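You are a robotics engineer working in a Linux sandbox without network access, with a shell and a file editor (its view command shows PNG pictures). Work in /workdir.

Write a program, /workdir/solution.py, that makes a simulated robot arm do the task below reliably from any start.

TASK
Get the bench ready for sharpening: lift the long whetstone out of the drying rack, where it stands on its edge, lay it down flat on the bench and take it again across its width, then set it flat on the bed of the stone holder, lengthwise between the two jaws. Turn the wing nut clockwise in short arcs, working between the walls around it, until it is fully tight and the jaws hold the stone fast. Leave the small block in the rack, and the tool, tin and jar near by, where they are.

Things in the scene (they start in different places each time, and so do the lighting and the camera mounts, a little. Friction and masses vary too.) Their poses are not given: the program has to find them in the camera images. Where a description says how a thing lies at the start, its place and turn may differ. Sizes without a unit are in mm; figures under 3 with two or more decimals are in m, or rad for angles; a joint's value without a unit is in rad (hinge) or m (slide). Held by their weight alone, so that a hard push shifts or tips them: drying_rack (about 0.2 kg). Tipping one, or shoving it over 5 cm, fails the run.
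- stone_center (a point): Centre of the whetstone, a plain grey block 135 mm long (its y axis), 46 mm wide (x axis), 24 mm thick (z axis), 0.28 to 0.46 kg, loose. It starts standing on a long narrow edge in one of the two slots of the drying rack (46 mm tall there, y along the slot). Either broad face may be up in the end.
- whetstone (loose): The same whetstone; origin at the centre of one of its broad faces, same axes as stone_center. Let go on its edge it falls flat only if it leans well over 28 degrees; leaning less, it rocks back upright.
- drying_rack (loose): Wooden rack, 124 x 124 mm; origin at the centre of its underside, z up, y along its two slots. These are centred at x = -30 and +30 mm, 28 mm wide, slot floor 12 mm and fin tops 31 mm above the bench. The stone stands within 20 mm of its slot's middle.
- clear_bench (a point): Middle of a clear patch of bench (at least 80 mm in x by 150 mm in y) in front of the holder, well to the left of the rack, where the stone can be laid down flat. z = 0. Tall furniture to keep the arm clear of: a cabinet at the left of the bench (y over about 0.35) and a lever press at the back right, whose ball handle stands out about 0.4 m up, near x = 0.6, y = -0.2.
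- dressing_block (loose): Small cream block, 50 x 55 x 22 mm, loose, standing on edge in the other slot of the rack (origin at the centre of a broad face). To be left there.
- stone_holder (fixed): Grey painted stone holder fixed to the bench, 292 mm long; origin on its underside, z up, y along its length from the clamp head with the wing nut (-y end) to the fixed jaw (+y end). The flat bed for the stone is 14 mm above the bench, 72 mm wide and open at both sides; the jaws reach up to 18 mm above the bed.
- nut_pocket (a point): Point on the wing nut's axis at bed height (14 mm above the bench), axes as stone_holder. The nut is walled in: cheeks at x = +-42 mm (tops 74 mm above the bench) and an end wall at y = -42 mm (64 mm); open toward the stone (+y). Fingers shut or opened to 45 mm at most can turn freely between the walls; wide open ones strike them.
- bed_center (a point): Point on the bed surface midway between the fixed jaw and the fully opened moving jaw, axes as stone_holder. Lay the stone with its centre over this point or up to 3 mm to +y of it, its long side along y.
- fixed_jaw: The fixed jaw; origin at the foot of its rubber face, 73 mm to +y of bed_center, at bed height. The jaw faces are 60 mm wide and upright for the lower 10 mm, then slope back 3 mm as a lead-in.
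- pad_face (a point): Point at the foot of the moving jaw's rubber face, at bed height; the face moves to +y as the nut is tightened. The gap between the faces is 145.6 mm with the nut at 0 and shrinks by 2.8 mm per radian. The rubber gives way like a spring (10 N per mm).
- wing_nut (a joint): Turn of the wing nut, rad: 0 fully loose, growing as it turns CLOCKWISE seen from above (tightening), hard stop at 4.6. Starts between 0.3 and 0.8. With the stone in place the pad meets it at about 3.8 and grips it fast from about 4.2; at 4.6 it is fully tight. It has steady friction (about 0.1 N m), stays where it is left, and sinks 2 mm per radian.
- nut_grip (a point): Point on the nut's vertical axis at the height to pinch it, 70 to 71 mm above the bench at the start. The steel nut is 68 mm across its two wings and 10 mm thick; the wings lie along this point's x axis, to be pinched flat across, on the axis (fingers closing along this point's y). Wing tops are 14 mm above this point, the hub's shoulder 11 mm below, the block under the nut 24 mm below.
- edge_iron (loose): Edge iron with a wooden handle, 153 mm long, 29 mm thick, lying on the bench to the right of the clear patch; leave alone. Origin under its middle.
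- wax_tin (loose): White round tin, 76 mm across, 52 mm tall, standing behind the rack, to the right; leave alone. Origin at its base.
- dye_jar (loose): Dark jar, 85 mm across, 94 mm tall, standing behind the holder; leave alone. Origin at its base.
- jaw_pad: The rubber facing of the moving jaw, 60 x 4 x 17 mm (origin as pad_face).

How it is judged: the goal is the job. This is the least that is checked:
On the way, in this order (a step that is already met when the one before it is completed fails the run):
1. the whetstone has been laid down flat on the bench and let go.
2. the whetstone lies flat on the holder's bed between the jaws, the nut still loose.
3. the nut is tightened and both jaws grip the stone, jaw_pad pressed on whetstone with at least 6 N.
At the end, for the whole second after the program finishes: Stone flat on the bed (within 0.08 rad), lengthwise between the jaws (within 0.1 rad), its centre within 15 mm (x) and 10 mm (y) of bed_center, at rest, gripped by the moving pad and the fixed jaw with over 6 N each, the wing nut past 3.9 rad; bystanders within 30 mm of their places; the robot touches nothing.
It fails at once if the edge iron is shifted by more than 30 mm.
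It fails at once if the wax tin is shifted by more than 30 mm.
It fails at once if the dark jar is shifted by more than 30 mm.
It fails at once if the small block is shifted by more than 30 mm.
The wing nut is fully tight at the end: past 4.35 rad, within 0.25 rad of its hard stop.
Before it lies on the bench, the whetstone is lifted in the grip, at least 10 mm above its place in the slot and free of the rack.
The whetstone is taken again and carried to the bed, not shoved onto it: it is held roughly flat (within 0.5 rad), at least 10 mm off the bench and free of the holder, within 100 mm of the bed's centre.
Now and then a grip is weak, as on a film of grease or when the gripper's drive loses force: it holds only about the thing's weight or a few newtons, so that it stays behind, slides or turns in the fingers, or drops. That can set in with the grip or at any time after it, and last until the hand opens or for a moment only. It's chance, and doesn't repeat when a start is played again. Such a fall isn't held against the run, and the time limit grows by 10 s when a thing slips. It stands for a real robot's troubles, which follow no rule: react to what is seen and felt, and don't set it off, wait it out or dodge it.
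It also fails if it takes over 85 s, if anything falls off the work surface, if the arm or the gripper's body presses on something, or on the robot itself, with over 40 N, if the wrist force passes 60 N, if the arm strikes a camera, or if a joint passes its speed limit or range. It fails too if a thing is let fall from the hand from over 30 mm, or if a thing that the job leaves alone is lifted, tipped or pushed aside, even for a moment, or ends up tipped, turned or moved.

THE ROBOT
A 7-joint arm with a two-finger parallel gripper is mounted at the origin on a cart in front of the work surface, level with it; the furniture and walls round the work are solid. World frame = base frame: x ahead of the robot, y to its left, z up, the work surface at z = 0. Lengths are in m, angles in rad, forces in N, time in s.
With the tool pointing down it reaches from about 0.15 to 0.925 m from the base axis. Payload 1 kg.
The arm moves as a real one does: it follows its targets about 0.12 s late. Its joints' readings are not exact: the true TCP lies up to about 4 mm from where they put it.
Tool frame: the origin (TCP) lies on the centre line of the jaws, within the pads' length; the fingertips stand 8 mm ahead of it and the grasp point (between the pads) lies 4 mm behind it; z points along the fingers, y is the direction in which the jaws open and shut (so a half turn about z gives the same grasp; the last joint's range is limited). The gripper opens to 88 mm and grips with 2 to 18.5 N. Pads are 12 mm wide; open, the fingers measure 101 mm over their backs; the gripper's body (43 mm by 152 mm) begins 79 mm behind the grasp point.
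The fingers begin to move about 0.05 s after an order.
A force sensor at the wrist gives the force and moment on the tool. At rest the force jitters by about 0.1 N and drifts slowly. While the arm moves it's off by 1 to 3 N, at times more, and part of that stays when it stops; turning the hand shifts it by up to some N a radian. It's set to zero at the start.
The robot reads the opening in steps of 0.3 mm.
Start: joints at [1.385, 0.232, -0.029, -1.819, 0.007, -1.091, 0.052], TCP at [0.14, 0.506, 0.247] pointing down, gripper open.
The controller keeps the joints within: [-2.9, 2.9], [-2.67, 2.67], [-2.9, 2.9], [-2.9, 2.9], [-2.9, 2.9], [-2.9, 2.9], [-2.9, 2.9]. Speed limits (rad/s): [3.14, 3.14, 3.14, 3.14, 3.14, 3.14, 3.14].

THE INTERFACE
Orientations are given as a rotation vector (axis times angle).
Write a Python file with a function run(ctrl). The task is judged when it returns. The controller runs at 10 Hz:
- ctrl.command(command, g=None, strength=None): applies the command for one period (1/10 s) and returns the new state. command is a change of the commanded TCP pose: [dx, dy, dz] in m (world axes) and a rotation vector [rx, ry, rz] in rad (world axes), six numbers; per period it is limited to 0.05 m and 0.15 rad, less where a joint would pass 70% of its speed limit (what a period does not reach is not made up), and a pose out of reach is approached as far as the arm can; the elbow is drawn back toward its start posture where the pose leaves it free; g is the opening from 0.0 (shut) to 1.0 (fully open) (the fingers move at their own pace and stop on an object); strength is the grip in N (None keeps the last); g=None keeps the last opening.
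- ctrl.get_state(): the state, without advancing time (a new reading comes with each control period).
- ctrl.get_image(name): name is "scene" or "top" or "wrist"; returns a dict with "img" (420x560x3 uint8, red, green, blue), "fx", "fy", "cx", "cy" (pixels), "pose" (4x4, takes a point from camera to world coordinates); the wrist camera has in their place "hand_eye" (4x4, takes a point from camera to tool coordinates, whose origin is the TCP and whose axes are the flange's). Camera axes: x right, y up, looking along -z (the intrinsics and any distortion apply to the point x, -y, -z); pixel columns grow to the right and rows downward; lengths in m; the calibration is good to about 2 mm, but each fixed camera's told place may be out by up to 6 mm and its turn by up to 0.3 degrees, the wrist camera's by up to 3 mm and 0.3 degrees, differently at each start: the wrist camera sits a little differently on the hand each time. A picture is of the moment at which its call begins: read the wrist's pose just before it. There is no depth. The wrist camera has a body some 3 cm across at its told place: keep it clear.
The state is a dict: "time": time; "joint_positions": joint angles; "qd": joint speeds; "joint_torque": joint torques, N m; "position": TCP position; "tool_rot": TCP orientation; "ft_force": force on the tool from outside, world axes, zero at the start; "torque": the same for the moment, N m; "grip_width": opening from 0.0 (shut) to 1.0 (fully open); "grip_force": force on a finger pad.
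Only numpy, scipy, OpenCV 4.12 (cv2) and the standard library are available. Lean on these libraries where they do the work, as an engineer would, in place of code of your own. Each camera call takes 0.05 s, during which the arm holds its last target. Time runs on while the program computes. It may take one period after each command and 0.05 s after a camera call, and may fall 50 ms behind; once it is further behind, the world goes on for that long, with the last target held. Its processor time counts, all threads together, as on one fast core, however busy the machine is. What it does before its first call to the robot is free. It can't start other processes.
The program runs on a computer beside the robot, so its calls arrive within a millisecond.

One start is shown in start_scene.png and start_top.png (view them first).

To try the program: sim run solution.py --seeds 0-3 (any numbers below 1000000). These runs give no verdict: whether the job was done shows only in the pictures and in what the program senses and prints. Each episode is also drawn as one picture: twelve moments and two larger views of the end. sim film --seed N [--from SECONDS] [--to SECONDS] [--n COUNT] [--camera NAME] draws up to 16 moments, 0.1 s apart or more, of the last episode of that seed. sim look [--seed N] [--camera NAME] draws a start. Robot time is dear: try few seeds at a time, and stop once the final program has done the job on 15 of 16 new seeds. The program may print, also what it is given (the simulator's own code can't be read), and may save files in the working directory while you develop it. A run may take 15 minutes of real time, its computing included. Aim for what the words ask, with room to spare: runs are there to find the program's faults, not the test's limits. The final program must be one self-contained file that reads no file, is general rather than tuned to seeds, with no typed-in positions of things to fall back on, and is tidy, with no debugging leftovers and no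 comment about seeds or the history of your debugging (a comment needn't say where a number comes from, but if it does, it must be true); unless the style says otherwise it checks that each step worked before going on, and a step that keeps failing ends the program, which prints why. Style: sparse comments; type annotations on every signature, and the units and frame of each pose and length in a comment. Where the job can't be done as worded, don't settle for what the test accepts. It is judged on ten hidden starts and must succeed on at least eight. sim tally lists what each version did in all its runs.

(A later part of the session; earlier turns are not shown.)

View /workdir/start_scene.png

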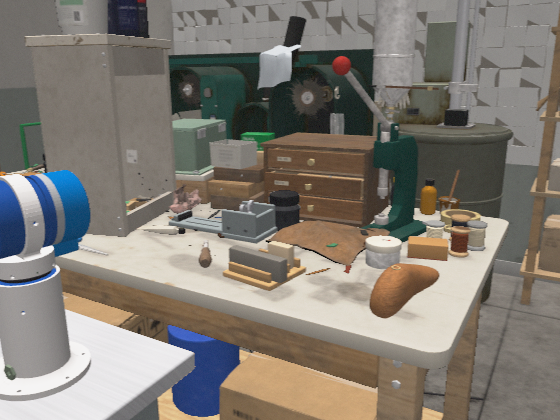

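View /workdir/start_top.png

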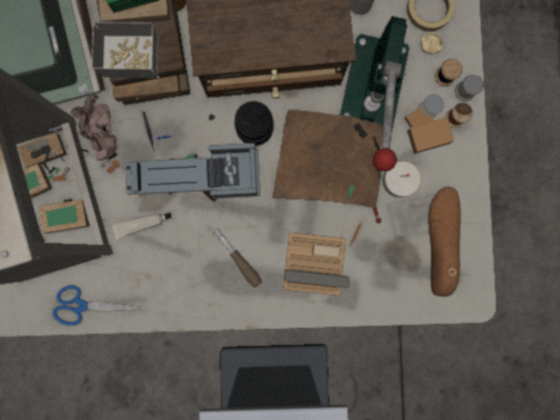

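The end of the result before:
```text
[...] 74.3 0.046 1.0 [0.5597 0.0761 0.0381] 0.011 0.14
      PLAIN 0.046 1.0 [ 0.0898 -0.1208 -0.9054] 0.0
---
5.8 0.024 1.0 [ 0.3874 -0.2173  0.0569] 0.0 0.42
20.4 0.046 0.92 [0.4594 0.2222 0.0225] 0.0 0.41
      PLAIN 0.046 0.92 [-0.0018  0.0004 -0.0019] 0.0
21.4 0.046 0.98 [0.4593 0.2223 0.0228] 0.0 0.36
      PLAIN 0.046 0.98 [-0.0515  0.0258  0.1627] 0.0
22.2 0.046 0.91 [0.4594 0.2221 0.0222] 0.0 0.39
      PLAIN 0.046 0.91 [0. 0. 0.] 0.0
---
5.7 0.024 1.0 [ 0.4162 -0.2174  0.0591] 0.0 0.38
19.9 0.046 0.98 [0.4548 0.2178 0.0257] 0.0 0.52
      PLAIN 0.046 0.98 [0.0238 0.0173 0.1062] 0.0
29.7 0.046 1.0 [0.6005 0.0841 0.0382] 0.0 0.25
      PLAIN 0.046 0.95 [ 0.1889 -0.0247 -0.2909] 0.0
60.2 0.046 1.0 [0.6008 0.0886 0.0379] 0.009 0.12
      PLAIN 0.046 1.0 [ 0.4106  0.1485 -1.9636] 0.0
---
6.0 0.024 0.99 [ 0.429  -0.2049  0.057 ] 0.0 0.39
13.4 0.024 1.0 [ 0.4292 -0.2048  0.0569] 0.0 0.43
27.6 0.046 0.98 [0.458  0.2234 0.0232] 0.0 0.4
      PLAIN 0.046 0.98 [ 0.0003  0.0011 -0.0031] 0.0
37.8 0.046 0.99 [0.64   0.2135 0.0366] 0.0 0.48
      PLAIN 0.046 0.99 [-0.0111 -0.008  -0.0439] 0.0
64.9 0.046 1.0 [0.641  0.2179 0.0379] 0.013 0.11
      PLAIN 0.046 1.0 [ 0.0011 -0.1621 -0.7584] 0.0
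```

```bash
cd /workdir; cat > t3.py <<'E'
exec(open('t2.py').read().split("        t=time")[0]+"""
        if st['time']<14: continue
        z=.0236 if g[0,3]<.52 else .0376
        for dz,dy in((0,0),(.01,.04)):
            s,r=spot_by_panel(v,Stone(level((*g[:2,3],z+dz),yaw_of(g)+dy),.046),.03,np.arange(-2,3)*.08)
            print(round(st['time'],1),round(r,2),s.pose[:3,3],round(tilt_of(s.pose),3),end=' | ')
        print()
""")
E
python3 t3.py
```

```text
---
14.3 1.0 [ 0.4276 -0.077   0.0433] 0.269 | 14.3 1.0 [ 0.4276 -0.0769  0.0433] 0.273 | 
24.8 1.0 [0.4333 0.1836 0.0242] 0.009 | 24.8 1.0 [0.4333 0.1836 0.0243] 0.013 | 
31.1 1.0 [0.4356 0.1831 0.0243] 0.016 | 31.1 1.0 [0.4356 0.1832 0.0244] 0.012 | 
40.4 1.0 [0.561  0.072  0.0383] 0.004 | 40.4 1.0 [0.561  0.072  0.0383] 0.005 | 
49.2 1.0 [0.5601 0.0723 0.0384] 0.007 | 49.2 1.0 [0.5601 0.0723 0.0384] 0.007 | 
74.3 1.0 [0.5597 0.0761 0.0382] 0.019 | 74.3 1.0 [0.5597 0.0761 0.0383] 0.02 | 
---
20.4 1.0 [0.4597 0.2222 0.0239] 0.013 | 20.4 1.0 [0.4597 0.2223 0.0241] 0.013 | 
21.4 1.0 [0.4596 0.2222 0.0238] 0.007 | 21.4 1.0 [0.4596 0.2222 0.0239] 0.008 | 
22.2 1.0 [0.4596 0.2225 0.0245] 0.011 | 22.2 1.0 [0.4596 0.2225 0.0246] 0.013 | 
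---
19.9 1.0 [0.4542 0.2166 0.024 ] 0.013 | 19.9 1.0 [0.4543 0.2166 0.0241] 0.01 | 
29.7 1.0 [0.5996 0.0832 0.038 ] 0.004 | 29.7 1.0 [0.5996 0.0832 0.0382] 0.002 | 
60.2 1.0 [0.6008 0.0885 0.038 ] 0.009 | 60.2 1.0 [0.6008 0.0885 0.038 ] 0.01 | 
---
27.6 1.0 [0.4577 0.2235 0.0241] 0.008 | 27.6 1.0 [0.4577 0.2235 0.0241] 0.008 | 
37.8 1.0 [0.6398 0.2133 0.0383] 0.009 | 37.8 1.0 [0.6398 0.2133 0.0384] 0.012 | 
64.9 1.0 [0.641  0.2179 0.0379] 0.012 | 64.9 1.0 [0.641  0.2179 0.0381] 0.009 |
```

```bash
cd /workdir; cp solution.py dbg_version.py; cat > solution.py <<'E'
"""Move the whetstone from the drying rack into the stone holder and clamp it there.

Lengths are in m, angles in rad, forces in N and moments in N m. A pose is a 4x4 matrix
that takes points from a thing's own frame to the world (base) frame, unless noted.
The things' own frames, all with z up:
  stone   centre of whichever face is on top, y along its length
  holder  bed_center, y toward the fixed jaw
  rack    centre of its underside, y along the slots, the stone's slot at -x
  nut     nut_grip, x along the wings
"""
from __future__ import annotations

from dataclasses import dataclass, replace
from typing import Any, Callable, Sequence

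import cv2
import numpy as np
from numpy.linalg import inv, norm
from scipy.interpolate import PchipInterpolator
from scipy.optimize import least_squares
from scipy.spatial.distance import cdist
from scipy.spatial.transform import Rotation

Array = np.ndarray
Pose = np.ndarray
Box = tuple[float, float, float, float]  # x from, x to, y from, y to; m, in a thing's own frame
Pattern = Sequence[tuple[Box, float]]  # boxes with their shades, painted in order; the first is the extent

PERIOD = 0.1  # s

# Stone frame, m.
LENGTH, WIDTH, THICKNESS = 0.135, 0.046, 0.024
BEVEL = 0.0014  # how far inside the rounded edges a face looks to end
WORN_PANEL = (-0.017, 0.017, -0.050, 0.050)  # darker middle of one broad face
LEAST_WEIGHT = 2.7  # N

# Rack frame, m.
SLOT_X, SLOT_FLOOR = 0.030, 0.012
BLOCK, BLOCK_TOP = (0.016, 0.044, -0.050, 0.050), 0.067  # room the small block may take up

# Holder frame, m; the bed is BED_Z above the bench.
BED_Z = 0.014
SEAT_Y, NUT_Y = 0.001, -0.127
FIXED_RUBBER = (-0.030, 0.030, 0.073, 0.080)
GROOVES = [(x - 0.0012, x + 0.0012, -0.049, 0.057) for x in (-0.017, 0.017)]
POCKET, POCKET_TOP = (-0.052, 0.052, -0.180, -0.083), 0.071  # the walls and the nut between them
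NUT_Z, NUT_SINK = 0.0576, 0.002  # pinch height when fully loose, and its fall per rad

# Turn of the wing nut, rad, clockwise from fully loose.
NUT_START, NUT_TIGHT, NUT_STOP, NUT_ARC = 0.55, 4.5, 4.6, 1.0
WING_PHASE = 0.5  # yaw of the wings in the holder frame when fully loose
STALL_MOMENT = 0.33  # N m, more than thread friction and the rubber together ask

# Tool frame, m.
MAX_OPENING = 0.088
PAD_HALF_WIDTH, PAD_THICKNESS, PAD_TIP_Z, PAD_ROOT_Z = 0.005, 0.003, 0.006, -0.0412  # as seen
FULL_GRIP = 18.5  # N
WRIST_TURN = 2.65  # rad, how far the hand's heading may differ from the arm's bearing
DOWN = np.diag([1.0, -1.0, -1.0, 1.0])  # the tool pointing down, in a frame with z up

# World frame, m: the square that the top picture is searched in, and furniture to keep clear of.
WORK_AREA, WORK_REACH = np.array([0.55, 0.0, 0.0]), 0.32
CABINET_Y = 0.35
ARM_MAX_Y = CABINET_Y - 0.11  # for the TCP, so that wrist and camera stay off the cabinet
PRESS_HANDLE = np.array([0.6, -0.2])

LOOK_Z = 0.115  # m, TCP above the bench for wrist pictures
CARRY_Z = 0.042  # m, the carried stone's underside above the bench: over fins, jaws and edge iron
LEAN = 0.85  # rad, how far the stone is tipped before it is let go


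class StepFailed(Exception):
    """A step keeps failing, so the job ends."""


class Mishap(Exception):
    """The stone slipped or the hand ran into something."""


# ---------------------------------------------------------------- geometry

def pose_of(position: Sequence[float], rotvec: Sequence[float]) -> Pose:
    pose = np.eye(4)
    pose[:3, :3] = cv2.Rodrigues(np.array(rotvec, float))[0]
    pose[:3, 3] = position
    return pose


def level(position: Sequence[float], yaw: float = 0.0) -> Pose:
    return pose_of(position, (0, 0, yaw))


def turned(yaw: float) -> Pose:
    return level((0, 0, 0), yaw)


def raised(pose: Pose, height: float) -> Pose:
    """The pose moved `height` m along world z."""
    return level((0, 0, height)) @ pose


def rotvec_of(pose: Pose) -> Array:
    return Rotation.from_matrix(pose[:3, :3]).as_rotvec()


def yaw_of(pose: Pose) -> float:
    return float(np.arctan2(pose[1, 0], pose[0, 0]))


def tilt_of(pose: Pose) -> float:
    return float(np.arccos(min(1.0, abs(pose[2, 2]))))


def bearing_of(pose: Pose) -> float:
    return float(np.arctan2(pose[1, 3], pose[0, 3]))


def wrap(angle: float, period: float = 2 * np.pi) -> float:
    return (angle + period / 2) % period - period / 2


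def apply(pose: Pose, points: Array) -> Array:
    return points @ pose[:3, :3].T + pose[:3, 3]


def centred(size_x: float, size_y: float) -> Box:
    return -size_x / 2, size_x / 2, -size_y / 2, size_y / 2


def outline(box: Box) -> Array:
    """The box's four edges (4 x 2 x 3, m, own frame) at z = 0, anticlockwise seen from above."""
    x0, x1, y0, y1 = box
    corners = np.array([(x0, y0, 0), (x1, y0, 0), (x1, y1, 0), (x0, y1, 0)])
    return np.stack([corners, np.roll(corners, -1, axis=0)], axis=1)


@dataclass(frozen=True)
class Stone:
    pose: Pose
    across: float  # m, width of the face on top

    @property
    def on_edge(self) -> bool:
        return self.across == THICKNESS

    @property
    def height(self) -> float:
        """From the top face to the bottom one, m."""
        return WIDTH if self.on_edge else THICKNESS

    @property
    def underside(self) -> float:
        """World z under its middle, m."""
        return self.pose[2, 3] - self.height

    @property
    def grip_depth(self) -> float:
        """How far below the top face the TCP goes, m; the fingertips stay off fins and bench."""
        return 0.015 if self.on_edge else 0.012

    def rim(self, inset: float) -> Array:
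        """World points round the top face, `inset` m inside its edges."""
        edges = outline(centred(self.across - 2 * inset, LENGTH - 2 * inset))
        return apply(self.pose, np.linspace(edges[:, 0], edges[:, 1], 16).reshape(-1, 3))

    def hand_at(self, offset: Sequence[float]) -> Pose:
        """Tool pose that straddles the stone, its TCP at `offset` (stone frame, m)."""
        return self.pose @ level(offset, np.pi / 2) @ DOWN

    def levelled(self) -> Stone:
        return replace(self, pose=level(self.pose[:3, 3], yaw_of(self.pose)))

    def end_for_end(self) -> Stone:
        return replace(self, pose=self.pose @ turned(np.pi))

    def handy(self) -> Stone:
        """The same stone, its frame turned whichever way round suits the wrist's range."""
        twist = wrap(yaw_of(self.pose) + np.pi / 2 - bearing_of(self.pose))
        return self if WRIST_TURN - np.pi < twist <= WRIST_TURN else self.end_for_end()


@dataclass(frozen=True)
class Obstacle:
    frame: Pose
    box: Box
    top: float  # m, own frame

    def height_under(self, points: Array) -> float:
        """World z (m) of its top if any of the world points is over or close by it, else 0."""
        x, y, _ = apply(inv(self.frame), points).T
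        x0, x1, y0, y1 = np.add(self.box, (-0.01, 0.01, -0.01, 0.01))
        over = np.any((x0 < x) & (x < x1) & (y0 < y) & (y < y1))
        return self.frame[2, 3] + self.top if over else 0.0


# ---------------------------------------------------------------- vision tools

def sample(img: Array, pixels: Array) -> Array:
    return cv2.remap(img, pixels.astype(np.float32), None, cv2.INTER_LINEAR)


@dataclass(frozen=True)
class View:
    img: Array
    visible: Array  # 1 where the picture is not hidden by the hand
    projection: Array  # 3x4, world (m) to pixels

    @staticmethod
    def of(shot: dict[str, Any], camera: Pose) -> View:
        intrinsics = np.array([[shot["fx"], 0, shot["cx"]], [0, shot["fy"], shot["cy"]], [0, 0, 1]])
        img = cv2.GaussianBlur(shot["img"].astype(np.float32), (0, 0), 0.7)
        projection = intrinsics @ np.diag([1, -1, -1]) @ inv(camera)[:3]
        return View(img, np.ones(img.shape[:2], np.float32), projection)

    def project(self, points: Array) -> Array:
        scaled = points @ self.projection[:, :3].T + self.projection[:, 3]
        return scaled[..., :2] / scaled[..., 2:]

    def rectify(self, frame: Pose, box: Box, cell: float) -> Array:
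        """The picture on a box of the frame's xy plane: rows along x, `cell` m a pixel."""
        x0, x1, y0, y1 = box
        grid = np.array([[0, cell, x0 + cell / 2], [cell, 0, y0 + cell / 2], [0, 0, 0], [0, 0, 1]])
        size = round((y1 - y0) / cell), round((x1 - x0) / cell)
        return cv2.warpPerspective(self.img, self.projection @ frame @ grid, size,
                                   flags=cv2.INTER_LINEAR | cv2.WARP_INVERSE_MAP)

    def colour(self, points: Array) -> Array:
        """Median colour of those world points (m) that can be seen."""
        pixels = self.project(points)[None]
        colours = sample(self.img, pixels)[sample(self.visible, pixels) > 0.9]
        return np.median(colours, axis=0) if len(colours) else np.zeros(3, np.float32)

    def grey(self) -> View:
        return replace(self, img=cv2.cvtColor(self.img, cv2.COLOR_RGB2GRAY))

    def unlike(self, colour: Array, shade_spread: float) -> View:
        """Each pixel rated from 0, for the colour, to 1 for a clearly different one."""
        ratio = cv2.log((self.img + 1) / (colour + 1))
        mean = np.full((1, 3), 1 / 3)
        shade = cv2.transform(ratio, mean)
        tint = cv2.transform(ratio ** 2, mean) - shade ** 2
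        distance = (shade / shade_spread) ** 2 + tint / 0.05 ** 2
        return replace(self, img=1 - 1 / (1 + distance ** 2))


def paint(pattern: Pattern, cell: float) -> Array:
    """The pattern as a picture with rows along x, `cell` m a pixel."""
    (x0, x1, y0, y1), ground = pattern[0]
    x = x0 + cell * (np.arange(round((x1 - x0) / cell))[:, None] + 0.5)
    y = y0 + cell * (np.arange(round((y1 - y0) / cell)) + 0.5)
    picture = np.full((x.size, y.size), ground, np.float32)
    for (x_from, x_to, y_from, y_to), shade in pattern[1:]:
        cover = (np.clip(np.minimum(x - x_from, x_to - x) / cell + 0.5, 0, 1)
                 * np.clip(np.minimum(y - y_from, y_to - y) / cell + 0.5, 0, 1))
        picture += cover * (shade - picture)
    return picture


def search(view: View, pattern: Pattern, around: Pose, reach: float, turns: Array, cell: float,
           normed: bool = True) -> tuple[Pose, float]:
    """Best pose and score of a pattern, within `reach` m of `around` and in its plane.

    The score is a correlation or, if not `normed`, the picture's contrast over the pattern's.
    """
    template = paint(pattern, cell)
    method = cv2.TM_CCOEFF_NORMED if normed else cv2.TM_CCOEFF
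    unit = 1.0 if normed else template.var() * template.size
    window = np.add(pattern[0][0], (-reach, reach, -reach, reach))
    best = around, -np.inf
    for turn in turns:
        frame = around @ turned(turn)
        scores = cv2.matchTemplate(view.rectify(frame, window, cell), template, method) / unit
        _, score, _, (column, row) = cv2.minMaxLoc(scores)
        if score > best[1]:
            best = frame @ level((row * cell - reach, column * cell - reach, 0)), score
    return best


def find_edges(view: View, pixels: Array, normals: Array, reach: float) -> Array:
    """Pixels along each outward normal to the innermost step from dark to light; nan if none."""
    steps = np.arange(-reach - 1, reach + 1.25, 0.5)
    profiles = sample(view.img, pixels[:, None] + steps[:, None] * normals[:, None])
    slope = profiles[:, 2:] - profiles[:, :-2]
    before, here, after = slope[:, :-2], slope[:, 1:-1], slope[:, 2:]
    least = np.maximum(0.01 * view.img.max(), 0.25 * here.max(axis=1, keepdims=True))
    peaks = (here > before) & (here >= after) & (here > least)
    first = np.arange(len(pixels)), peaks.argmax(axis=1)
    bend = np.minimum(before[first] - 2 * here[first] + after[first], -1e-6)
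    offsets = steps[2:-2][first[1]] + 0.25 * (before[first] - after[first]) / bend
    return np.where(peaks.any(axis=1), offsets, np.nan)


def fit_edges(view: View, edges: Array, guess: Pose, spread: Sequence[float],
              reaches: Sequence[float]) -> tuple[Pose, float]:
    """Pose that lays a thing's edges (own frame, m) on the picture's, and the share that agree.

    `spread` is how far the guess may be out along and about its own axes (m, rad);
    `reaches` are the search widths of the successive passes, in pixels.
    """
    spans = edges[:, 1] - edges[:, 0]
    counts = np.clip(norm(spans, axis=1) / 0.003, 6, 30).astype(int)
    points = np.vstack([np.linspace(a, b, count + 4)[2:-2] for (a, b), count in zip(edges, counts)])
    ahead = points + 0.01 * np.repeat(spans, counts, axis=0)

    def placed(change: Array) -> Pose:
        return guess @ pose_of(*np.split(change * spread, 2))

    def gaps(change: Array) -> Array:
        return np.sum((view.project(apply(placed(change), points[found])) - targets) * normals, axis=1)

    def misses(change: Array) -> Array:
        soft = reach / 3  # a stray edge counts for little more than this many pixels
        return np.r_[soft * np.arctan(gaps(change) / soft), change]

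    change, share = np.zeros(6), 0.0
    for reach in reaches:
        pixels = view.project(apply(placed(change), points))
        along = view.project(apply(placed(change), ahead)) - pixels
        normals = along[:, ::-1] * (-1, 1) / norm(along, axis=1, keepdims=True)
        offsets = find_edges(view, pixels, normals, reach)
        seen = sample(view.visible, pixels[None])[0] > 0.9
        found = seen & np.isfinite(offsets)
        if found.sum() < 12:
            return guess, 0.0
        normals = normals[found]
        targets = pixels[found] + offsets[found, None] * normals
        change = least_squares(misses, change, ftol=1e-3, max_nfev=15).x
        share = np.sum(np.abs(gaps(change)) < 0.75 * reach) / max(seen.sum(), len(points) / 2)
    return placed(change), float(share)


# ---------------------------------------------------------------- things in the pictures

# Each in its thing's own frame, m.
BED_PATTERN = [((-0.032, 0.032, -0.066, 0.076), 1.0), *((box, 0.25) for box in (FIXED_RUBBER, *GROOVES))]
HOLDER_PATTERN = [((-0.034, 0.034, -0.166, 0.096), 1.0), *BED_PATTERN[1:],
                  ((-0.030, 0.030, -0.146, -0.072), 0.55), ((-0.030, 0.030, -0.079, -0.072), 0.25),
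                  ((-0.028, 0.028, NUT_Y - 0.008, NUT_Y + 0.008), 0.9)]
HOLDER_EDGES = np.vstack([*map(outline, GROOVES), outline(FIXED_RUBBER)[:1]])
RACK_PATTERN = [(centred(0.160, 0.160), 0.0), (centred(0.124, 0.124), 1.0),
                ((-SLOT_X - 0.012, -SLOT_X + 0.012, -0.062, 0.062), 0.0),
                ((SLOT_X - 0.011, SLOT_X + 0.011, -0.025, 0.025), 0.6)]
PANEL_PATTERN = [(centred(0.042, 0.128), 1.0), (WORN_PANEL, 0.0)]
NUT_PATTERN = [(centred(0.060, 0.022), 0.0), (centred(0.060, 0.009), 1.0),
               (centred(0.018, 0.019), 1.0), (centred(0.012, 0.009), 0.0)]
FINE_TURNS = np.arange(-4, 5) * 0.015  # rad

StoneFit = tuple[Stone, float]  # with a rating from 0 to 1


def bench_colour(top: View) -> Array:
    plan = top.rectify(level(WORK_AREA), centred(0.45, 2 * WORK_REACH), 0.005).reshape(-1, 3)
    plain = np.ptp(plan, axis=1) < 0.25 * plan.max(axis=1)
    return np.percentile(plan[plain], 65, axis=0).astype(np.float32)


def spot_holder(top: View) -> Pose:
    holder, score = search(top.grey(), HOLDER_PATTERN, level(WORK_AREA + (0, 0, BED_Z)), WORK_REACH,
                           np.arange(-0.9, 0.91, 0.04), 0.003)
    if score < 0.5:
        raise StepFailed("the stone holder is not in the top picture")
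    return holder


def spot_rack(top: View) -> Pose:
    balanced = top.img / bench_colour(top)
    wood = replace(top, img=balanced[..., 0] - balanced[..., 2])
    rack, score = search(wood, RACK_PATTERN, level(WORK_AREA + (0, 0, 0.03)), WORK_REACH,
                         np.arange(-np.pi, np.pi, 0.07), 0.005)
    if score < 0.5:
        raise StepFailed("the drying rack is not in the top picture")
    return level((*rack[:2, 3], 0), yaw_of(rack))


def spot_clear_patch(top: View, holder: Pose, rack: Pose) -> Array:
    """World xy (m) of a roomy bare patch in front of the holder and well left of the rack."""
    cell = 0.0025
    box = (WORK_AREA[0] - WORK_REACH, holder[0, 3], rack[1, 3], CABINET_Y + 0.05)
    plan = top.rectify(np.eye(4), box, cell) / bench_colour(top)
    shade = plan.mean(axis=2)
    contrast = cv2.morphologyEx(shade, cv2.MORPH_GRADIENT, np.ones((3, 3)))
    footprint = np.ones((round(0.06 / cell), round(LENGTH / cell)))
    y = box[2] + cell * np.arange(shade.shape[1])
    for faintest in (0.10, 0.13, 0.16):  # stains count as things, as long as that leaves room
        marks = (contrast > faintest) | (shade < 0.65) | (np.ptp(plan, axis=2) > faintest + 0.02)
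        _, labels, stats, _ = cv2.connectedComponentsWithStats(marks.astype(np.uint8))
        taken = marks & (stats[labels, cv2.CC_STAT_AREA] >= 14)
        blocked = cv2.dilate(taken.astype(np.uint8), footprint, borderValue=1)
        room = cv2.distanceTransform(1 - blocked, cv2.DIST_L2, 3) * cell * (y < ARM_MAX_Y)
        if room.max() > 0.012:
            # Lean to the left, away from the edge iron's hardly visible blade.
            _, _, _, (column, row) = cv2.minMaxLoc((room + 0.3 * y) * (room > 0.012))
            return np.array([box[0] + row * cell, y[column]])
    raise StepFailed("there is no clear patch of bench to lay the stone on")


def pad_edges(opening: float) -> Array:
    """Edges of the finger pads that the wrist camera sees against the bench; tool frame, m."""
    x, y, back = PAD_HALF_WIDTH, opening / 2, opening / 2 + PAD_THICKNESS
    chain = np.array([(x, back, PAD_TIP_Z), (x, y, PAD_TIP_Z), (-x, y, PAD_TIP_Z),
                      (-x, y, PAD_ROOT_Z), (-x, back, PAD_ROOT_Z)])
    right = np.stack([chain[:-1], chain[1:]], axis=1)
    return np.vstack([right, right[:, ::-1] * (1, -1, 1)])


def mask_hand(view: View, tool: Pose, opening: float) -> None:
    """Mark the fingers, `opening` m apart, and the gripper's body as hiding the picture."""
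    tip_and_root = ((0.008, 0.009, 0.009), (0.016, 0.032, -0.075))  # half width, thickness, tool z; m
    finger = np.array([(x, opening / 2 - 0.001 + y, z) for half, thickness, z in tip_and_root
                       for x in (-half, half) for y in (0, thickness)])
    for side in (-1, 1):
        corners = view.project(apply(tool, finger * (1, side, 1)))
        cv2.fillConvexPoly(view.visible, cv2.convexHull(corners.astype(np.int32)), 0)
    view.visible[-22:] = 0


def fit_box(view: View, stone: Stone, box: Box, spread: Sequence[float],
            reaches: Sequence[float]) -> StoneFit:
    """fit_edges for a dark box on the stone's top face, with the reaches in m."""
    centre, beside = view.project(apply(stone.pose, np.array([(0, 0, 0), (0.001, 0, 0)])))
    pixels_per_m = norm(beside - centre) / 0.001
    pose, share = fit_edges(view, outline(box), stone.pose, spread, pixels_per_m * np.array(reaches))
    return replace(stone, pose=pose), share


def fit_panel(view: View, stone: Stone, spread: Sequence[float]) -> StoneFit:
    return fit_box(view.grey(), stone, WORN_PANEL, spread, (0.005, 0.002, 0.0008))


def fit_face(view: View, stone: Stone, spread: Sequence[float]) -> StoneFit:
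    rated = view.unlike(view.colour(stone.rim(0.0045)), 0.12)
    face = centred(stone.across - 2 * BEVEL, LENGTH - 2 * BEVEL)
    return fit_box(rated, stone, face, spread, (0.004, 0.0022, 0.0013))


def fit_tilted(fit: Callable[[View, Stone, Sequence[float]], StoneFit], view: View, rough: Stone) -> StoneFit:
    """Best of the fits, free to tilt, that start level and with either end up."""
    starts = [replace(rough, pose=rough.pose @ pose_of((0, 0, 0), (pitch, 0, 0))) for pitch in (0, -0.2, 0.2)]
    return best_of([fit(view, start, (0.005, 0.005, 0.015, 0.15, 0.1, 0.05)) for start in starts])


def best_of(fits: Sequence[StoneFit]) -> StoneFit:
    return fits[np.argmax([rating for _, rating in fits])]


def spot_by_panel(view: View, guess: Stone, reach: float, turns: Array) -> StoneFit:
    pose, _ = search(view.grey(), PANEL_PATTERN, guess.levelled().pose, reach, turns, 0.002)
    pose, score = search(view.grey(), PANEL_PATTERN, pose, 0.004, FINE_TURNS, 0.001)
    return fit_tilted(fit_panel, view, replace(guess, pose=pose)) if score > 0.4 else (guess, 0.0)


def spot_by_colour(view: View, colour: Array, guess: Stone, reach: float, turns: Array) -> StoneFit:
    pattern = [(centred(guess.across + 0.016, LENGTH + 0.016), 1.0),
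               (centred(guess.across - 2 * BEVEL, LENGTH - 2 * BEVEL), 0.0)]
    lightings = [view.unlike(light * colour, 0.22) for light in (0.82, 1.0, 1.2)]
    for rated in lightings:
        rated.img[view.visible == 0] = 0.7
    poses, scores = zip(*(search(rated, pattern, guess.levelled().pose, reach, turns, 0.003, normed=False)
                          for rated in lightings))
    best = np.argmax(scores)
    pose, contrast = search(lightings[best], pattern, poses[best], 0.006, FINE_TURNS, 0.001, normed=False)
    rough = replace(guess, pose=pose)
    stone, share = fit_face(view, rough, (0.003, 0.003, 0.008, 1e-5, 1e-5, 0.03))
    if share < 0.85:
        # The rounded outline tells tilt poorly, so a tilt is believed only if it fits much better.
        tilted, tilted_share = fit_tilted(fit_face, view, rough)
        if tilted_share > share + 0.12:
            stone, share = tilted, tilted_share
    return stone, share * min(1.0, 1.7 * contrast)


def spot_stone(view: View, colour: Array, guess: Stone, reach: float, turns: Array) -> StoneFit:
    """The stone, with the guessed face up and within `reach` m of the guess."""
    if not guess.on_edge:
        stone, share = spot_by_panel(view, guess, reach, turns)
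        if share > 0.9:
            return stone, share
    return spot_by_colour(view, colour, guess, reach, turns)


# ---------------------------------------------------------------- the arm

def to_knot(tool: Pose) -> Array:
    """World position (m), heading within the wrist's range and tilt vector (rad) of a tool pose."""
    upright = tool @ DOWN
    _, _, z, w = Rotation.from_matrix(upright[:3, :3]).as_quat()
    heading = bearing_of(tool) + wrap(2 * np.arctan2(z, w) - bearing_of(tool))
    return np.r_[tool[:3, 3], heading, rotvec_of(upright @ turned(-heading))[:2]]


def from_knot(knot: Array) -> Pose:
    return pose_of(knot[:3], (*knot[4:], 0)) @ turned(knot[3]) @ DOWN


def heading_of(tool: Pose) -> float:
    return float(to_knot(tool)[3])


class Arm:
    def __init__(self, ctrl: Any) -> None:
        self.ctrl = ctrl
        self.state = ctrl.get_state()
        self.goal = self.pose  # the commanded tool pose
        self.camera_fix = np.eye(4)  # correction of the told hand-eye pose, tool frame
        self.held: float | None = None  # m, width of the stone in the hand

    @property
    def pose(self) -> Pose:
        return pose_of(self.state["position"], self.state["tool_rot"])

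    @property
    def opening(self) -> float:
        """Gap between the pads, m."""
        return self.state["grip_width"] * MAX_OPENING

    @property
    def force(self) -> Array:
        """On the tool, world axes."""
        return np.array(self.state["ft_force"])

    def step(self, goal: Pose, opening: float | None = None, strength: float | None = None) -> None:
        """Command a tool pose, and perhaps an opening (m) and a grip (N), for one period."""
        change = np.r_[goal[:3, 3] - self.goal[:3, 3], rotvec_of(goal @ inv(self.goal))]
        self.state = self.ctrl.command(change, None if opening is None else opening / MAX_OPENING, strength)
        self.goal = goal
        if self.held is not None and abs(self.opening - self.held) > 0.004:
            raise Mishap("the stone has left the fingers")

    def wait(self, periods: int) -> None:
        for _ in range(periods):
            self.step(self.goal)

    def move(self, *waypoints: Pose, speed: float = 0.3, opening: float | None = None) -> None:
        """Glide through tool poses at about `speed` m/s, setting the opening (m), and stop."""
        knots = np.array([to_knot(pose) for pose in (self.goal, *waypoints)])
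        legs = np.diff(knots, axis=0)
        seconds = 1e-4 + np.max([norm(legs[:, :3], axis=1) / speed, np.abs(legs[:, 3]) / 1.35,
                                 norm(legs[:, 4:], axis=1) / 0.5], axis=0)
        path = PchipInterpolator(np.r_[0, np.cumsum(seconds)], knots)
        pace = np.convolve(np.ones(int(np.ceil(seconds.sum() / PERIOD))), np.hanning(6)[1:-1])
        force_limit = max(25.0, norm(self.force) + 5)
        for instant in np.cumsum(pace) / pace.sum() * seconds.sum():
            self.step(from_knot(path(instant)), opening)
            if norm(self.force) > force_limit:
                self.step(self.pose)
                raise Mishap("the hand ran into something")

    def settle(self) -> None:
        """Come to rest, and make up for what the arm has fallen short of its goal."""
        for _ in range(3):
            self.wait(3)
            goal, error = self.goal, inv(self.goal) @ self.pose
            if norm(error[:3, 3]) < 0.0008 and norm(rotvec_of(error)) < 0.006:
                return
            self.goal = self.pose
            self.step(goal)

    def probe(self, target: Pose, threshold: float, speed: float) -> float:
        """Creep at `speed` m/s to a tool pose until pushed back with `threshold` N; the m left."""
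        start, rest = self.goal, self.force
        way = target[:3, 3] - start[:3, 3]
        count = int(np.ceil(norm(way) / speed / PERIOD))
        for share in np.r_[np.linspace(0, 1, count + 1)[1:], 1, 1]:
            self.step(level(share * way) @ start)
            if (rest - self.force) @ way > threshold * norm(way):
                self.step(level(self.pose[:3, 3] - self.goal[:3, 3]) @ self.goal)
                break
        return float(norm(target[:3, 3] - self.goal[:3, 3]))

    def fingers(self, opening: float) -> None:
        """Order an opening (m) and wait for the fingers to stop."""
        self.step(self.goal, opening, FULL_GRIP)
        for _ in range(10):
            before = self.opening
            self.wait(1)
            if abs(self.opening - before) < 0.0005:
                return

    def look(self) -> View:
        self.state = self.ctrl.get_state()
        shot = self.ctrl.get_image("wrist")
        view = View.of(shot, self.pose @ self.camera_fix @ shot["hand_eye"])
        mask_hand(view, self.pose, self.opening)
        return view

    def calibrate_camera(self) -> bool:
        """Correct the hand-eye pose so that the finger pads appear where they are."""
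        shot = self.ctrl.get_image("wrist")
        view, edges = View.of(shot, shot["hand_eye"]).grey(), pad_edges(self.opening)
        pads, _ = fit_edges(view, edges, np.eye(4), (0.003, 0.003, 0.003, 1e-5, 1e-5, 1e-5), (13, 5))
        pads, share = fit_edges(view, edges, pads, (0.001, 0.001, 0.001, 0.004, 1e-5, 0.002), (2,))
        good = share > 0.75 and norm(pads[:3, 3]) < 0.007
        if good:
            self.camera_fix = inv(pads)
        return good


# ---------------------------------------------------------------- the job

class Job:
    def __init__(self, ctrl: Any) -> None:
        self.arm = Arm(ctrl)
        shot = ctrl.get_image("top")
        top = View.of(shot, shot["pose"])
        self.holder = spot_holder(top)
        self.rack = spot_rack(top)
        self.patch = spot_clear_patch(top, self.holder, self.rack)  # world xy, m
        self.stone_colour: Array | None = None
        self.grip = np.eye(4)  # pose of the held stone in the tool frame

    @property
    def bench_z(self) -> float:
        """World z (m) of the bench as the arm reads it."""
        return self.holder[2, 3] - BED_Z

    @property
    def seat(self) -> Stone:
        return Stone(self.holder @ level((0, SEAT_Y, THICKNESS)), WIDTH)

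    def report(self, text: str) -> None:
        print(f"{self.arm.state['time']:5.1f} s: {text}")

    def survey(self) -> None:
        """Calibrate the wrist camera and measure the holder with it."""
        calibrated = self.arm.calibrate_camera()
        self.arm.move(level((*self.patch, LOOK_Z + 0.03), np.pi / 2) @ DOWN, speed=0.4)
        if not (self.arm.calibrate_camera() or calibrated):
            raise StepFailed("the wrist camera does not see the finger pads")
        for shift in (0.0, 0.02):
            self.arm.move(self.holder @ level((shift, -0.025, LOOK_Z - BED_Z), np.pi / 2) @ DOWN)
            self.arm.settle()
            view = self.arm.look().grey()
            rough, score = search(view, BED_PATTERN, self.holder, 0.022, FINE_TURNS, 0.001)
            holder, share = fit_edges(view, HOLDER_EDGES, rough, (0.002, 0.002, 0.004, 1e-5, 1e-5, 0.02),
                                      (3, 2))
            if score > 0.5 and share > 0.6:
                # The top camera is out by about the same at the rack.
                self.rack = level(holder[:3, 3] - self.holder[:3, 3]) @ self.rack
                self.holder = level(holder[:3, 3], yaw_of(holder))
                return
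        raise StepFailed("the wrist camera does not find the holder's bed")

    # ------------------------------------------------------------ the stone

    def resting(self, xy: Sequence[float], yaw: float, across: float, base: float = 0.0) -> Stone:
        """A level stone at world xy (m) whose underside is `base` m above the bench."""
        return Stone(level((*xy, self.bench_z + base + WIDTH + THICKNESS - across), yaw), across)

    def is_on_bench(self, stone: Stone) -> bool:
        return not stone.on_edge and tilt_of(stone.pose) < 0.07 and stone.underside < self.bench_z + 0.006

    def is_seated(self, stone: Stone) -> bool:
        error = inv(self.seat.pose) @ stone.pose
        return (not stone.on_edge and tilt_of(error) < 0.07 and abs(wrap(yaw_of(error), np.pi)) < 0.05
                and bool(np.all(np.abs(error[:3, 3]) < (0.007, 0.008, 0.0035))))

    def look_at(self, stone: Stone) -> View:
        tool = stone.levelled().hand_at((0.02, -0.02, 0))
        tool[2, 3] = max(self.bench_z + LOOK_Z, stone.pose[2, 3] + 0.055)
        tool[1, 3] = min(tool[1, 3], ARM_MAX_Y)
        if tool[1, 3] < PRESS_HANDLE[1] + 0.13:
            tool[0, 3] = min(tool[0, 3], PRESS_HANDLE[0] - 0.065)
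        self.arm.move(tool, opening=MAX_OPENING)
        self.arm.settle()
        return self.arm.look()

    def locate(self, guess: Stone) -> Stone:
        """Measure the stone; where it is not as guessed, search all round and look again."""
        for _ in range(4):
            view = self.look_at(guess)
            if self.stone_colour is None:
                self.stone_colour = view.colour(guess.rim(0.01))
            stone, rating = spot_stone(view, self.stone_colour, guess, 0.03, np.arange(-2, 3) * 0.08)
            if rating > 0.7 and stone.underside > self.bench_z - 0.007:
                return (stone.levelled() if tilt_of(stone.pose) < 0.07 else stone).handy()
            either_face = [self.resting(guess.pose[:2, 3], 0.0, face, 0.01) for face in (WIDTH, THICKNESS)]
            stone, rating = best_of([spot_stone(view, self.stone_colour, near, 0.12, np.arange(0, np.pi, 0.1))
                                     for near in either_face])
            guess = stone.handy() if rating > 0.2 else guess
        raise StepFailed("the stone cannot be found")

    def check_grip(self, stone: Stone) -> None:
        """Measure how the stone sits in the hand, and object if it has slipped."""
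        view = self.arm.look()
        expected = replace(stone, pose=self.arm.pose @ self.grip)
        seen, share = fit_face(view, expected, (0.0005, 0.004, 0.002, 0.02, 0.002, 0.003))
        slip = inv(expected.pose) @ seen.pose  # stone frame
        if share < 0.72 or abs(slip[1, 3]) > 0.005 or abs(slip[2, 3]) > 0.006 or tilt_of(slip) > 0.1:
            raise Mishap("the stone has slipped in the fingers")
        self.grip = self.grip @ level((0, slip[1, 3], 0))

    def pick(self, stone: Stone) -> None:
        arm = self.arm
        grasp = stone.hand_at((0, 0, -stone.grip_depth))
        self.grip = inv(grasp) @ stone.pose
        arm.move(stone.hand_at((0, 0, 0.022)), opening=stone.across + 0.022)
        arm.move(stone.hand_at((0, 0, 0.012)))
        arm.settle()
        if arm.probe(grasp, 4.0, 0.035) > 0.005:
            raise Mishap("the fingers landed on something")
        arm.fingers(stone.across + 0.005)
        unloaded = arm.force[2]
        arm.fingers(0.0)
        if abs(arm.opening - stone.across) > 0.003:
            raise Mishap("the fingers did not close on the stone's faces")
        _, along, above = (inv(stone.pose) @ arm.pose)[:3, 3]
        self.grip = inv(stone.hand_at((0, along, above))) @ stone.pose
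        arm.held = stone.across
        arm.move(raised(arm.goal, 0.015), speed=0.1)
        arm.wait(1)
        if unloaded - arm.force[2] < 0.7 * LEAST_WEIGHT or arm.state["grip_force"] < 0.85 * FULL_GRIP:
            raise Mishap("the grip is too weak to lift the stone")
        self.check_grip(stone)

    def route(self, stone: Stone, stops: Sequence[Array]) -> Array:
        """Stone poses (world x, y, z in m, yaw) through stops (x, y, yaw), as low as obstacles allow."""
        obstacles = [Obstacle(self.rack, BLOCK, BLOCK_TOP), Obstacle(self.holder, POCKET, POCKET_TOP)]
        legs = [np.linspace(a, b, 12, endpoint=False) for a, b in zip(stops, stops[1:])]
        track = np.vstack([*legs, stops[-1]])
        rims = [Stone(level((x, y, 0), yaw), stone.across).rim(0.0) for x, y, yaw in track]
        tops = np.array([max(obstacle.height_under(rim) for obstacle in obstacles) for rim in rims])
        floors = np.maximum(tops + 0.01, self.bench_z + CARRY_Z)
        ramps = floors - 1.2 * np.maximum(0, cdist(track[:, :2], track[:, :2]) - 0.02)
        return np.c_[track[:, :2], ramps.max(axis=1) + stone.height, track[:, 2]]

    def carry(self, stone: Stone, target: Pose) -> None:
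        """Take the held stone to a hover over a pose, by the route on which it would fall least."""
        now = self.arm.goal @ self.grip
        start = np.r_[now[:2, 3], heading_of(self.arm.goal) - np.pi / 2]
        end = np.r_[target[:2, 3], yaw_of(target)]
        lengthwise = np.r_[now[:2, 1], 0] * np.sign(now[:2, 1] @ (end - start)[:2])
        sideways = np.r_[target[:2, 0], 0]
        routes = [self.route(stone, [start, *via, end])
                  for via in ([], [start + 0.11 * lengthwise], [end - 0.09 * sideways])]
        lowest = routes[np.argmin([route[:, 2].max().round(3) for route in routes])]
        hands = [level(point[:3], point[3]) @ inv(self.grip) for point in lowest]
        self.arm.move(hands[0], speed=0.15)
        self.arm.move(*hands[1:], speed=0.22)

    def set_down(self, target: Pose, opening: float) -> None:
        """Lower the held stone toward a pose until it bears on something, and open to `opening` m."""
        hand = target @ inv(self.grip)
        if self.arm.probe(raised(hand, 0.004), 2.0, 0.03) < 0.001:
            if self.arm.probe(raised(hand, -0.008), 1.5, 0.01) < 0.0001:
                raise Mishap("the stone was not felt to touch down")
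        self.arm.held = None
        self.arm.fingers(opening)

    def lay_flat(self, stone: Stone) -> Stone:
        """Tip the held stone toward the robot on one long edge, and slide the fingers off it."""
        arm = self.arm
        pivot = level((self.patch[0] + WIDTH / 2, self.patch[1], self.bench_z))
        leaning = [pivot @ pose_of((0, 0, 0), (0, -lean, 0)) @ level((THICKNESS / 2, 0, WIDTH))
                   for lean in np.linspace(0, LEAN, 4)]
        self.carry(stone, leaning[0])
        self.check_grip(stone)
        arm.move(*(raised(pose, 0.012) @ inv(self.grip) for pose in leaning), speed=0.1)
        arm.wait(2)
        self.set_down(leaning[-1], THICKNESS + 0.008)
        arm.move(arm.goal @ level((0, 0, -0.04)), speed=0.05)
        return self.resting(self.patch, 0.0, WIDTH)

    def put(self, stone: Stone, target: Stone) -> Stone:
        self.carry(stone, target.pose)
        self.arm.settle()
        self.check_grip(stone)
        self.set_down(target.pose, WIDTH + 0.012)
        self.arm.move(raised(self.arm.goal, 0.045), speed=0.15)
        return target

    def let_go(self, stone: Stone) -> Stone:
        """After a mishap, lower the stone if it is still held and free the hand; where it may be."""
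        arm = self.arm
        was_held, arm.held = arm.held, None
        arm.wait(3)
        below = arm.pose @ self.grip
        if norm(below[:2, 3] - stone.pose[:2, 3]) > 0.01:
            stone = self.resting(below[:2, 3], yaw_of(below), stone.across)
        if was_held and abs(arm.opening - was_held) < 0.004:
            way_down = max(0.001, arm.goal[2, 3] - (stone.pose[2, 3] - stone.grip_depth))
            arm.probe(raised(arm.goal, -way_down), 4.0, 0.025)
        if arm.opening > 0.005:
            arm.fingers(min(arm.opening + 0.012, MAX_OPENING))
        arm.move(arm.goal @ level((0, 0, -0.035)), speed=0.1)
        return stone

    def seat_stone(self) -> None:
        """Rack to bench to bed, each time going by how the stone is seen to lie."""
        slot = self.rack @ level((-SLOT_X, 0, 0))
        stone = self.resting(slot[:2, 3], yaw_of(slot), THICKNESS, SLOT_FLOOR)
        has_lain_flat = False
        for _ in range(7):
            stone = self.locate(stone.handy())
            if self.is_on_bench(stone):
                self.report("the stone lies flat on the bench")
                has_lain_flat = True
                stone = self.resting(stone.pose[:2, 3], yaw_of(stone.pose), WIDTH)
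            elif has_lain_flat and self.is_seated(stone):
                self.report("the stone lies between the jaws")
                return
            try:
                self.pick(stone)
                if stone.on_edge:
                    stone = self.lay_flat(stone)
                elif has_lain_flat:
                    stone = self.put(stone, self.seat)
                else:
                    stone = self.put(stone, self.resting(self.patch, 0.0, WIDTH))
            except Mishap as mishap:
                self.report(f"{mishap}; trying again")
                stone = self.let_go(stone)
        raise StepFailed("the stone could not be seated in the holder")

    # ------------------------------------------------------------ the nut

    def nut_at(self, angle: float) -> Pose:
        return self.holder @ level((0, NUT_Y, NUT_Z - NUT_SINK * angle), WING_PHASE - angle)

    def look_at_nut(self, expected: float) -> tuple[Pose, float]:
        """Pose and turn of the nut, taking the turn nearest to the one expected."""
        nut, heading = self.nut_at(expected), heading_of(self.arm.goal)
        over_nut = level((*nut[:2, 3], self.bench_z + LOOK_Z), heading) @ DOWN
        # Step back to bring the camera over the nut, but not far toward the things behind the holder.
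        for back in (0.075, 0.03) if np.cos(heading) > -0.3 else (0.03, 0.015):
            self.arm.move(over_nut, over_nut @ level((-back, 0, 0)), opening=0.04)
            self.arm.settle()
            view = self.arm.look().grey()
            wings, _ = search(view, NUT_PATTERN, raised(nut, 0.007), 0.006, np.arange(-19, 20) * 0.08, 0.001)
            wings, score = search(view, NUT_PATTERN, wings, 0.002, FINE_TURNS, 0.0004)
            if score > 0.35:
                angle = expected - yaw_of(inv(nut) @ wings)
                return level((*wings[:2, 3], self.nut_at(angle)[2, 3]), yaw_of(wings)), angle
        raise StepFailed("the wing nut cannot be made out")

    def turn_arc(self, arc: float) -> float:
        """Pinch the nut, turn it clockwise by `arc` or until it stalls, and let go; how far it went."""
        arm = self.arm
        rest_force, rest_moment = arm.force, arm.state["torque"][2]
        arm.fingers(0.0)
        pinched, start = arm.opening, heading_of(arm.pose)
        count = int(np.ceil(arc / 0.08))
        for _ in range(count):
            knot = to_knot(arm.goal)
            knot[:2] += np.clip(0.00005 * (arm.force - rest_force)[:2], -0.0005, 0.0005)  # yield to the axis
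            knot[2] -= NUT_SINK * arc / count
            knot[3] -= arc / count
            arm.step(from_knot(knot))
            if arm.state["torque"][2] - rest_moment > STALL_MOMENT or arm.opening > pinched + 0.002:
                knot[3] = heading_of(arm.pose) + 0.05
                arm.step(from_knot(knot))
                break
        arm.wait(2)
        arm.fingers(0.022)
        return start - heading_of(arm.pose)

    def wind(self, nut: Pose, angle: float) -> float:
        """Turn the nut arc by arc until it stalls or the wrist runs out; the turn it should now have."""
        arm = self.arm
        # Of the two pinches half a turn apart, the one with more room to turn clockwise.
        twist = WRIST_TURN - (WRIST_TURN - yaw_of(nut) + bearing_of(nut)) % np.pi
        pinch = level(nut[:3, 3] + (0, 0, 0.002), bearing_of(nut) + twist) @ DOWN
        arm.move(raised(pinch, 0.045), raised(pinch, 0.027), opening=0.03)
        arm.settle()
        left = min(twist + WRIST_TURN, NUT_STOP + 0.25 - angle)
        if arm.probe(pinch, 4.0, 0.035) < 0.004:
            count = int(np.ceil(left / NUT_ARC))
            for _ in range(count):
                went = self.turn_arc(left / count)
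                angle += went
                if went < left / count - 0.04:
                    break
        arm.move(raised(arm.goal, 0.025), speed=0.15)
        return min(angle, NUT_STOP)

    def tighten(self) -> None:
        angle = NUT_START
        for _ in range(7):
            nut, angle = self.look_at_nut(angle)
            self.report(f"the nut is at {angle:.2f} rad")
            if angle > NUT_TIGHT:
                return
            angle = self.wind(nut, angle)
        raise StepFailed("the wing nut could not be turned fully tight")

    def confirm(self) -> None:
        stone = self.locate(self.seat.end_for_end())  # the nearer heading after the last arc
        if not self.is_seated(stone):
            raise StepFailed("the stone has shifted in the jaws")
        x, y, _ = (inv(self.holder) @ stone.pose)[:3, 3] * 1000
        self.report(f"done: the stone is clamped at x = {x:.1f} mm, y = {y:.1f} mm from the bed's centre")


def run(ctrl: Any) -> None:
    try:
        job = Job(ctrl)
        job.survey()
        job.seat_stone()
        job.tighten()
        job.confirm()
    except (StepFailed, Mishap) as failure:
        print(f"gave up: {failure}")
E
awk 'length>110{print FILENAME":"NR": "length}' solution.py
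cat > t3.py <<'E'
from dv import *
from solution import *
for f in range(4):
    l,ims=load(f);print('---')
    n,st,im=ims[2];vv=View.of(im,im['hand_eye']).grey();pads,_=fit_edges(vv,pad_edges(.088),np.eye(4),[.003]*3+[1e-5]*3,(13,5));pads,_=fit_edges(vv,pad_edges(.088),pads,(.001,.001,.001,.004,1e-5,.002),(2,))
    col=None
    for n,st,im in ims[4:]:
        if st['grip_width']<.9: continue
        tool=pose_of(st['position'],st['tool_rot']);v=View.of(im,tool@inv(pads)@im['hand_eye']);mask_hand(v,tool,.088)
        g=tool@inv(Stone(np.eye(4),.046).hand_at((.02,-.02,0)))
        if col is None: g[2,3]=.058;col=v.colour(Stone(g,.024).rim(.01))
        o=[]
        for a in (.024,.046):
            G=Stone(level((*g[:2,3],.07-a),yaw_of(g)),a)
            s,r=spot_stone(v,col,G,.03,np.arange(-2,3)*.08);o.append((round(r,2),round(s.underside*1e3)))
        o.append(round(spot_by_colour(v,col,G,.03,np.arange(-2,3)*.08)[1],2))
        print(round(st['time'],1),*[np.array(x) for x in o])
E
python3 t3.py
```

```text
---
5.3 [ 0.96 12.  ] [  0.43 -11.  ] 0.43
12.7 [0.52 4.  ] [ 1. 19.] 0.94
14.3 [0.48 5.  ] [ 1. 19.] 1.0
24.8 [  0.29 -12.  ] [1. 0.] 0.97
31.1 [ 0.3 -3. ] [1. 0.] 0.94
40.4 [ 0.55 -6.  ] [ 0.99 14.  ] 0.78
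49.2 [ 0.48 -9.  ] [ 1. 14.] 0.86
74.3 [ 0.37 -6.  ] [ 1. 14.] 0.93
---
5.8 [ 1. 11.] [  0.44 -16.  ] 0.44
20.4 [ 0.37 -6.  ] [1. 0.] 0.66
21.4 [ 0.37 -5.  ] [1. 0.] 0.81
22.2 [ 0.32 -6.  ] [1. 0.] 0.77
---
5.7 [0.91 8.  ] [0.26 0.  ] 0.26
19.9 [ 0.44 -4.  ] [1. 0.] 0.98
29.7 [ 0.5 -3. ] [ 1. 14.] 0.89
60.2 [ 0.48 -9.  ] [ 1. 14.] 0.87
---
6.0 [ 0.99 11.  ] [  0.6 -31. ] 0.6
13.4 [ 1. 11.] [ 0.4 -4. ] 0.4
27.6 [0.33 1.  ] [1. 0.] 1.0
37.8 [ 0.42 -9.  ] [ 1. 14.] 0.95
64.9 [ 0.44 -9.  ] [ 1. 14.] 1.0
```

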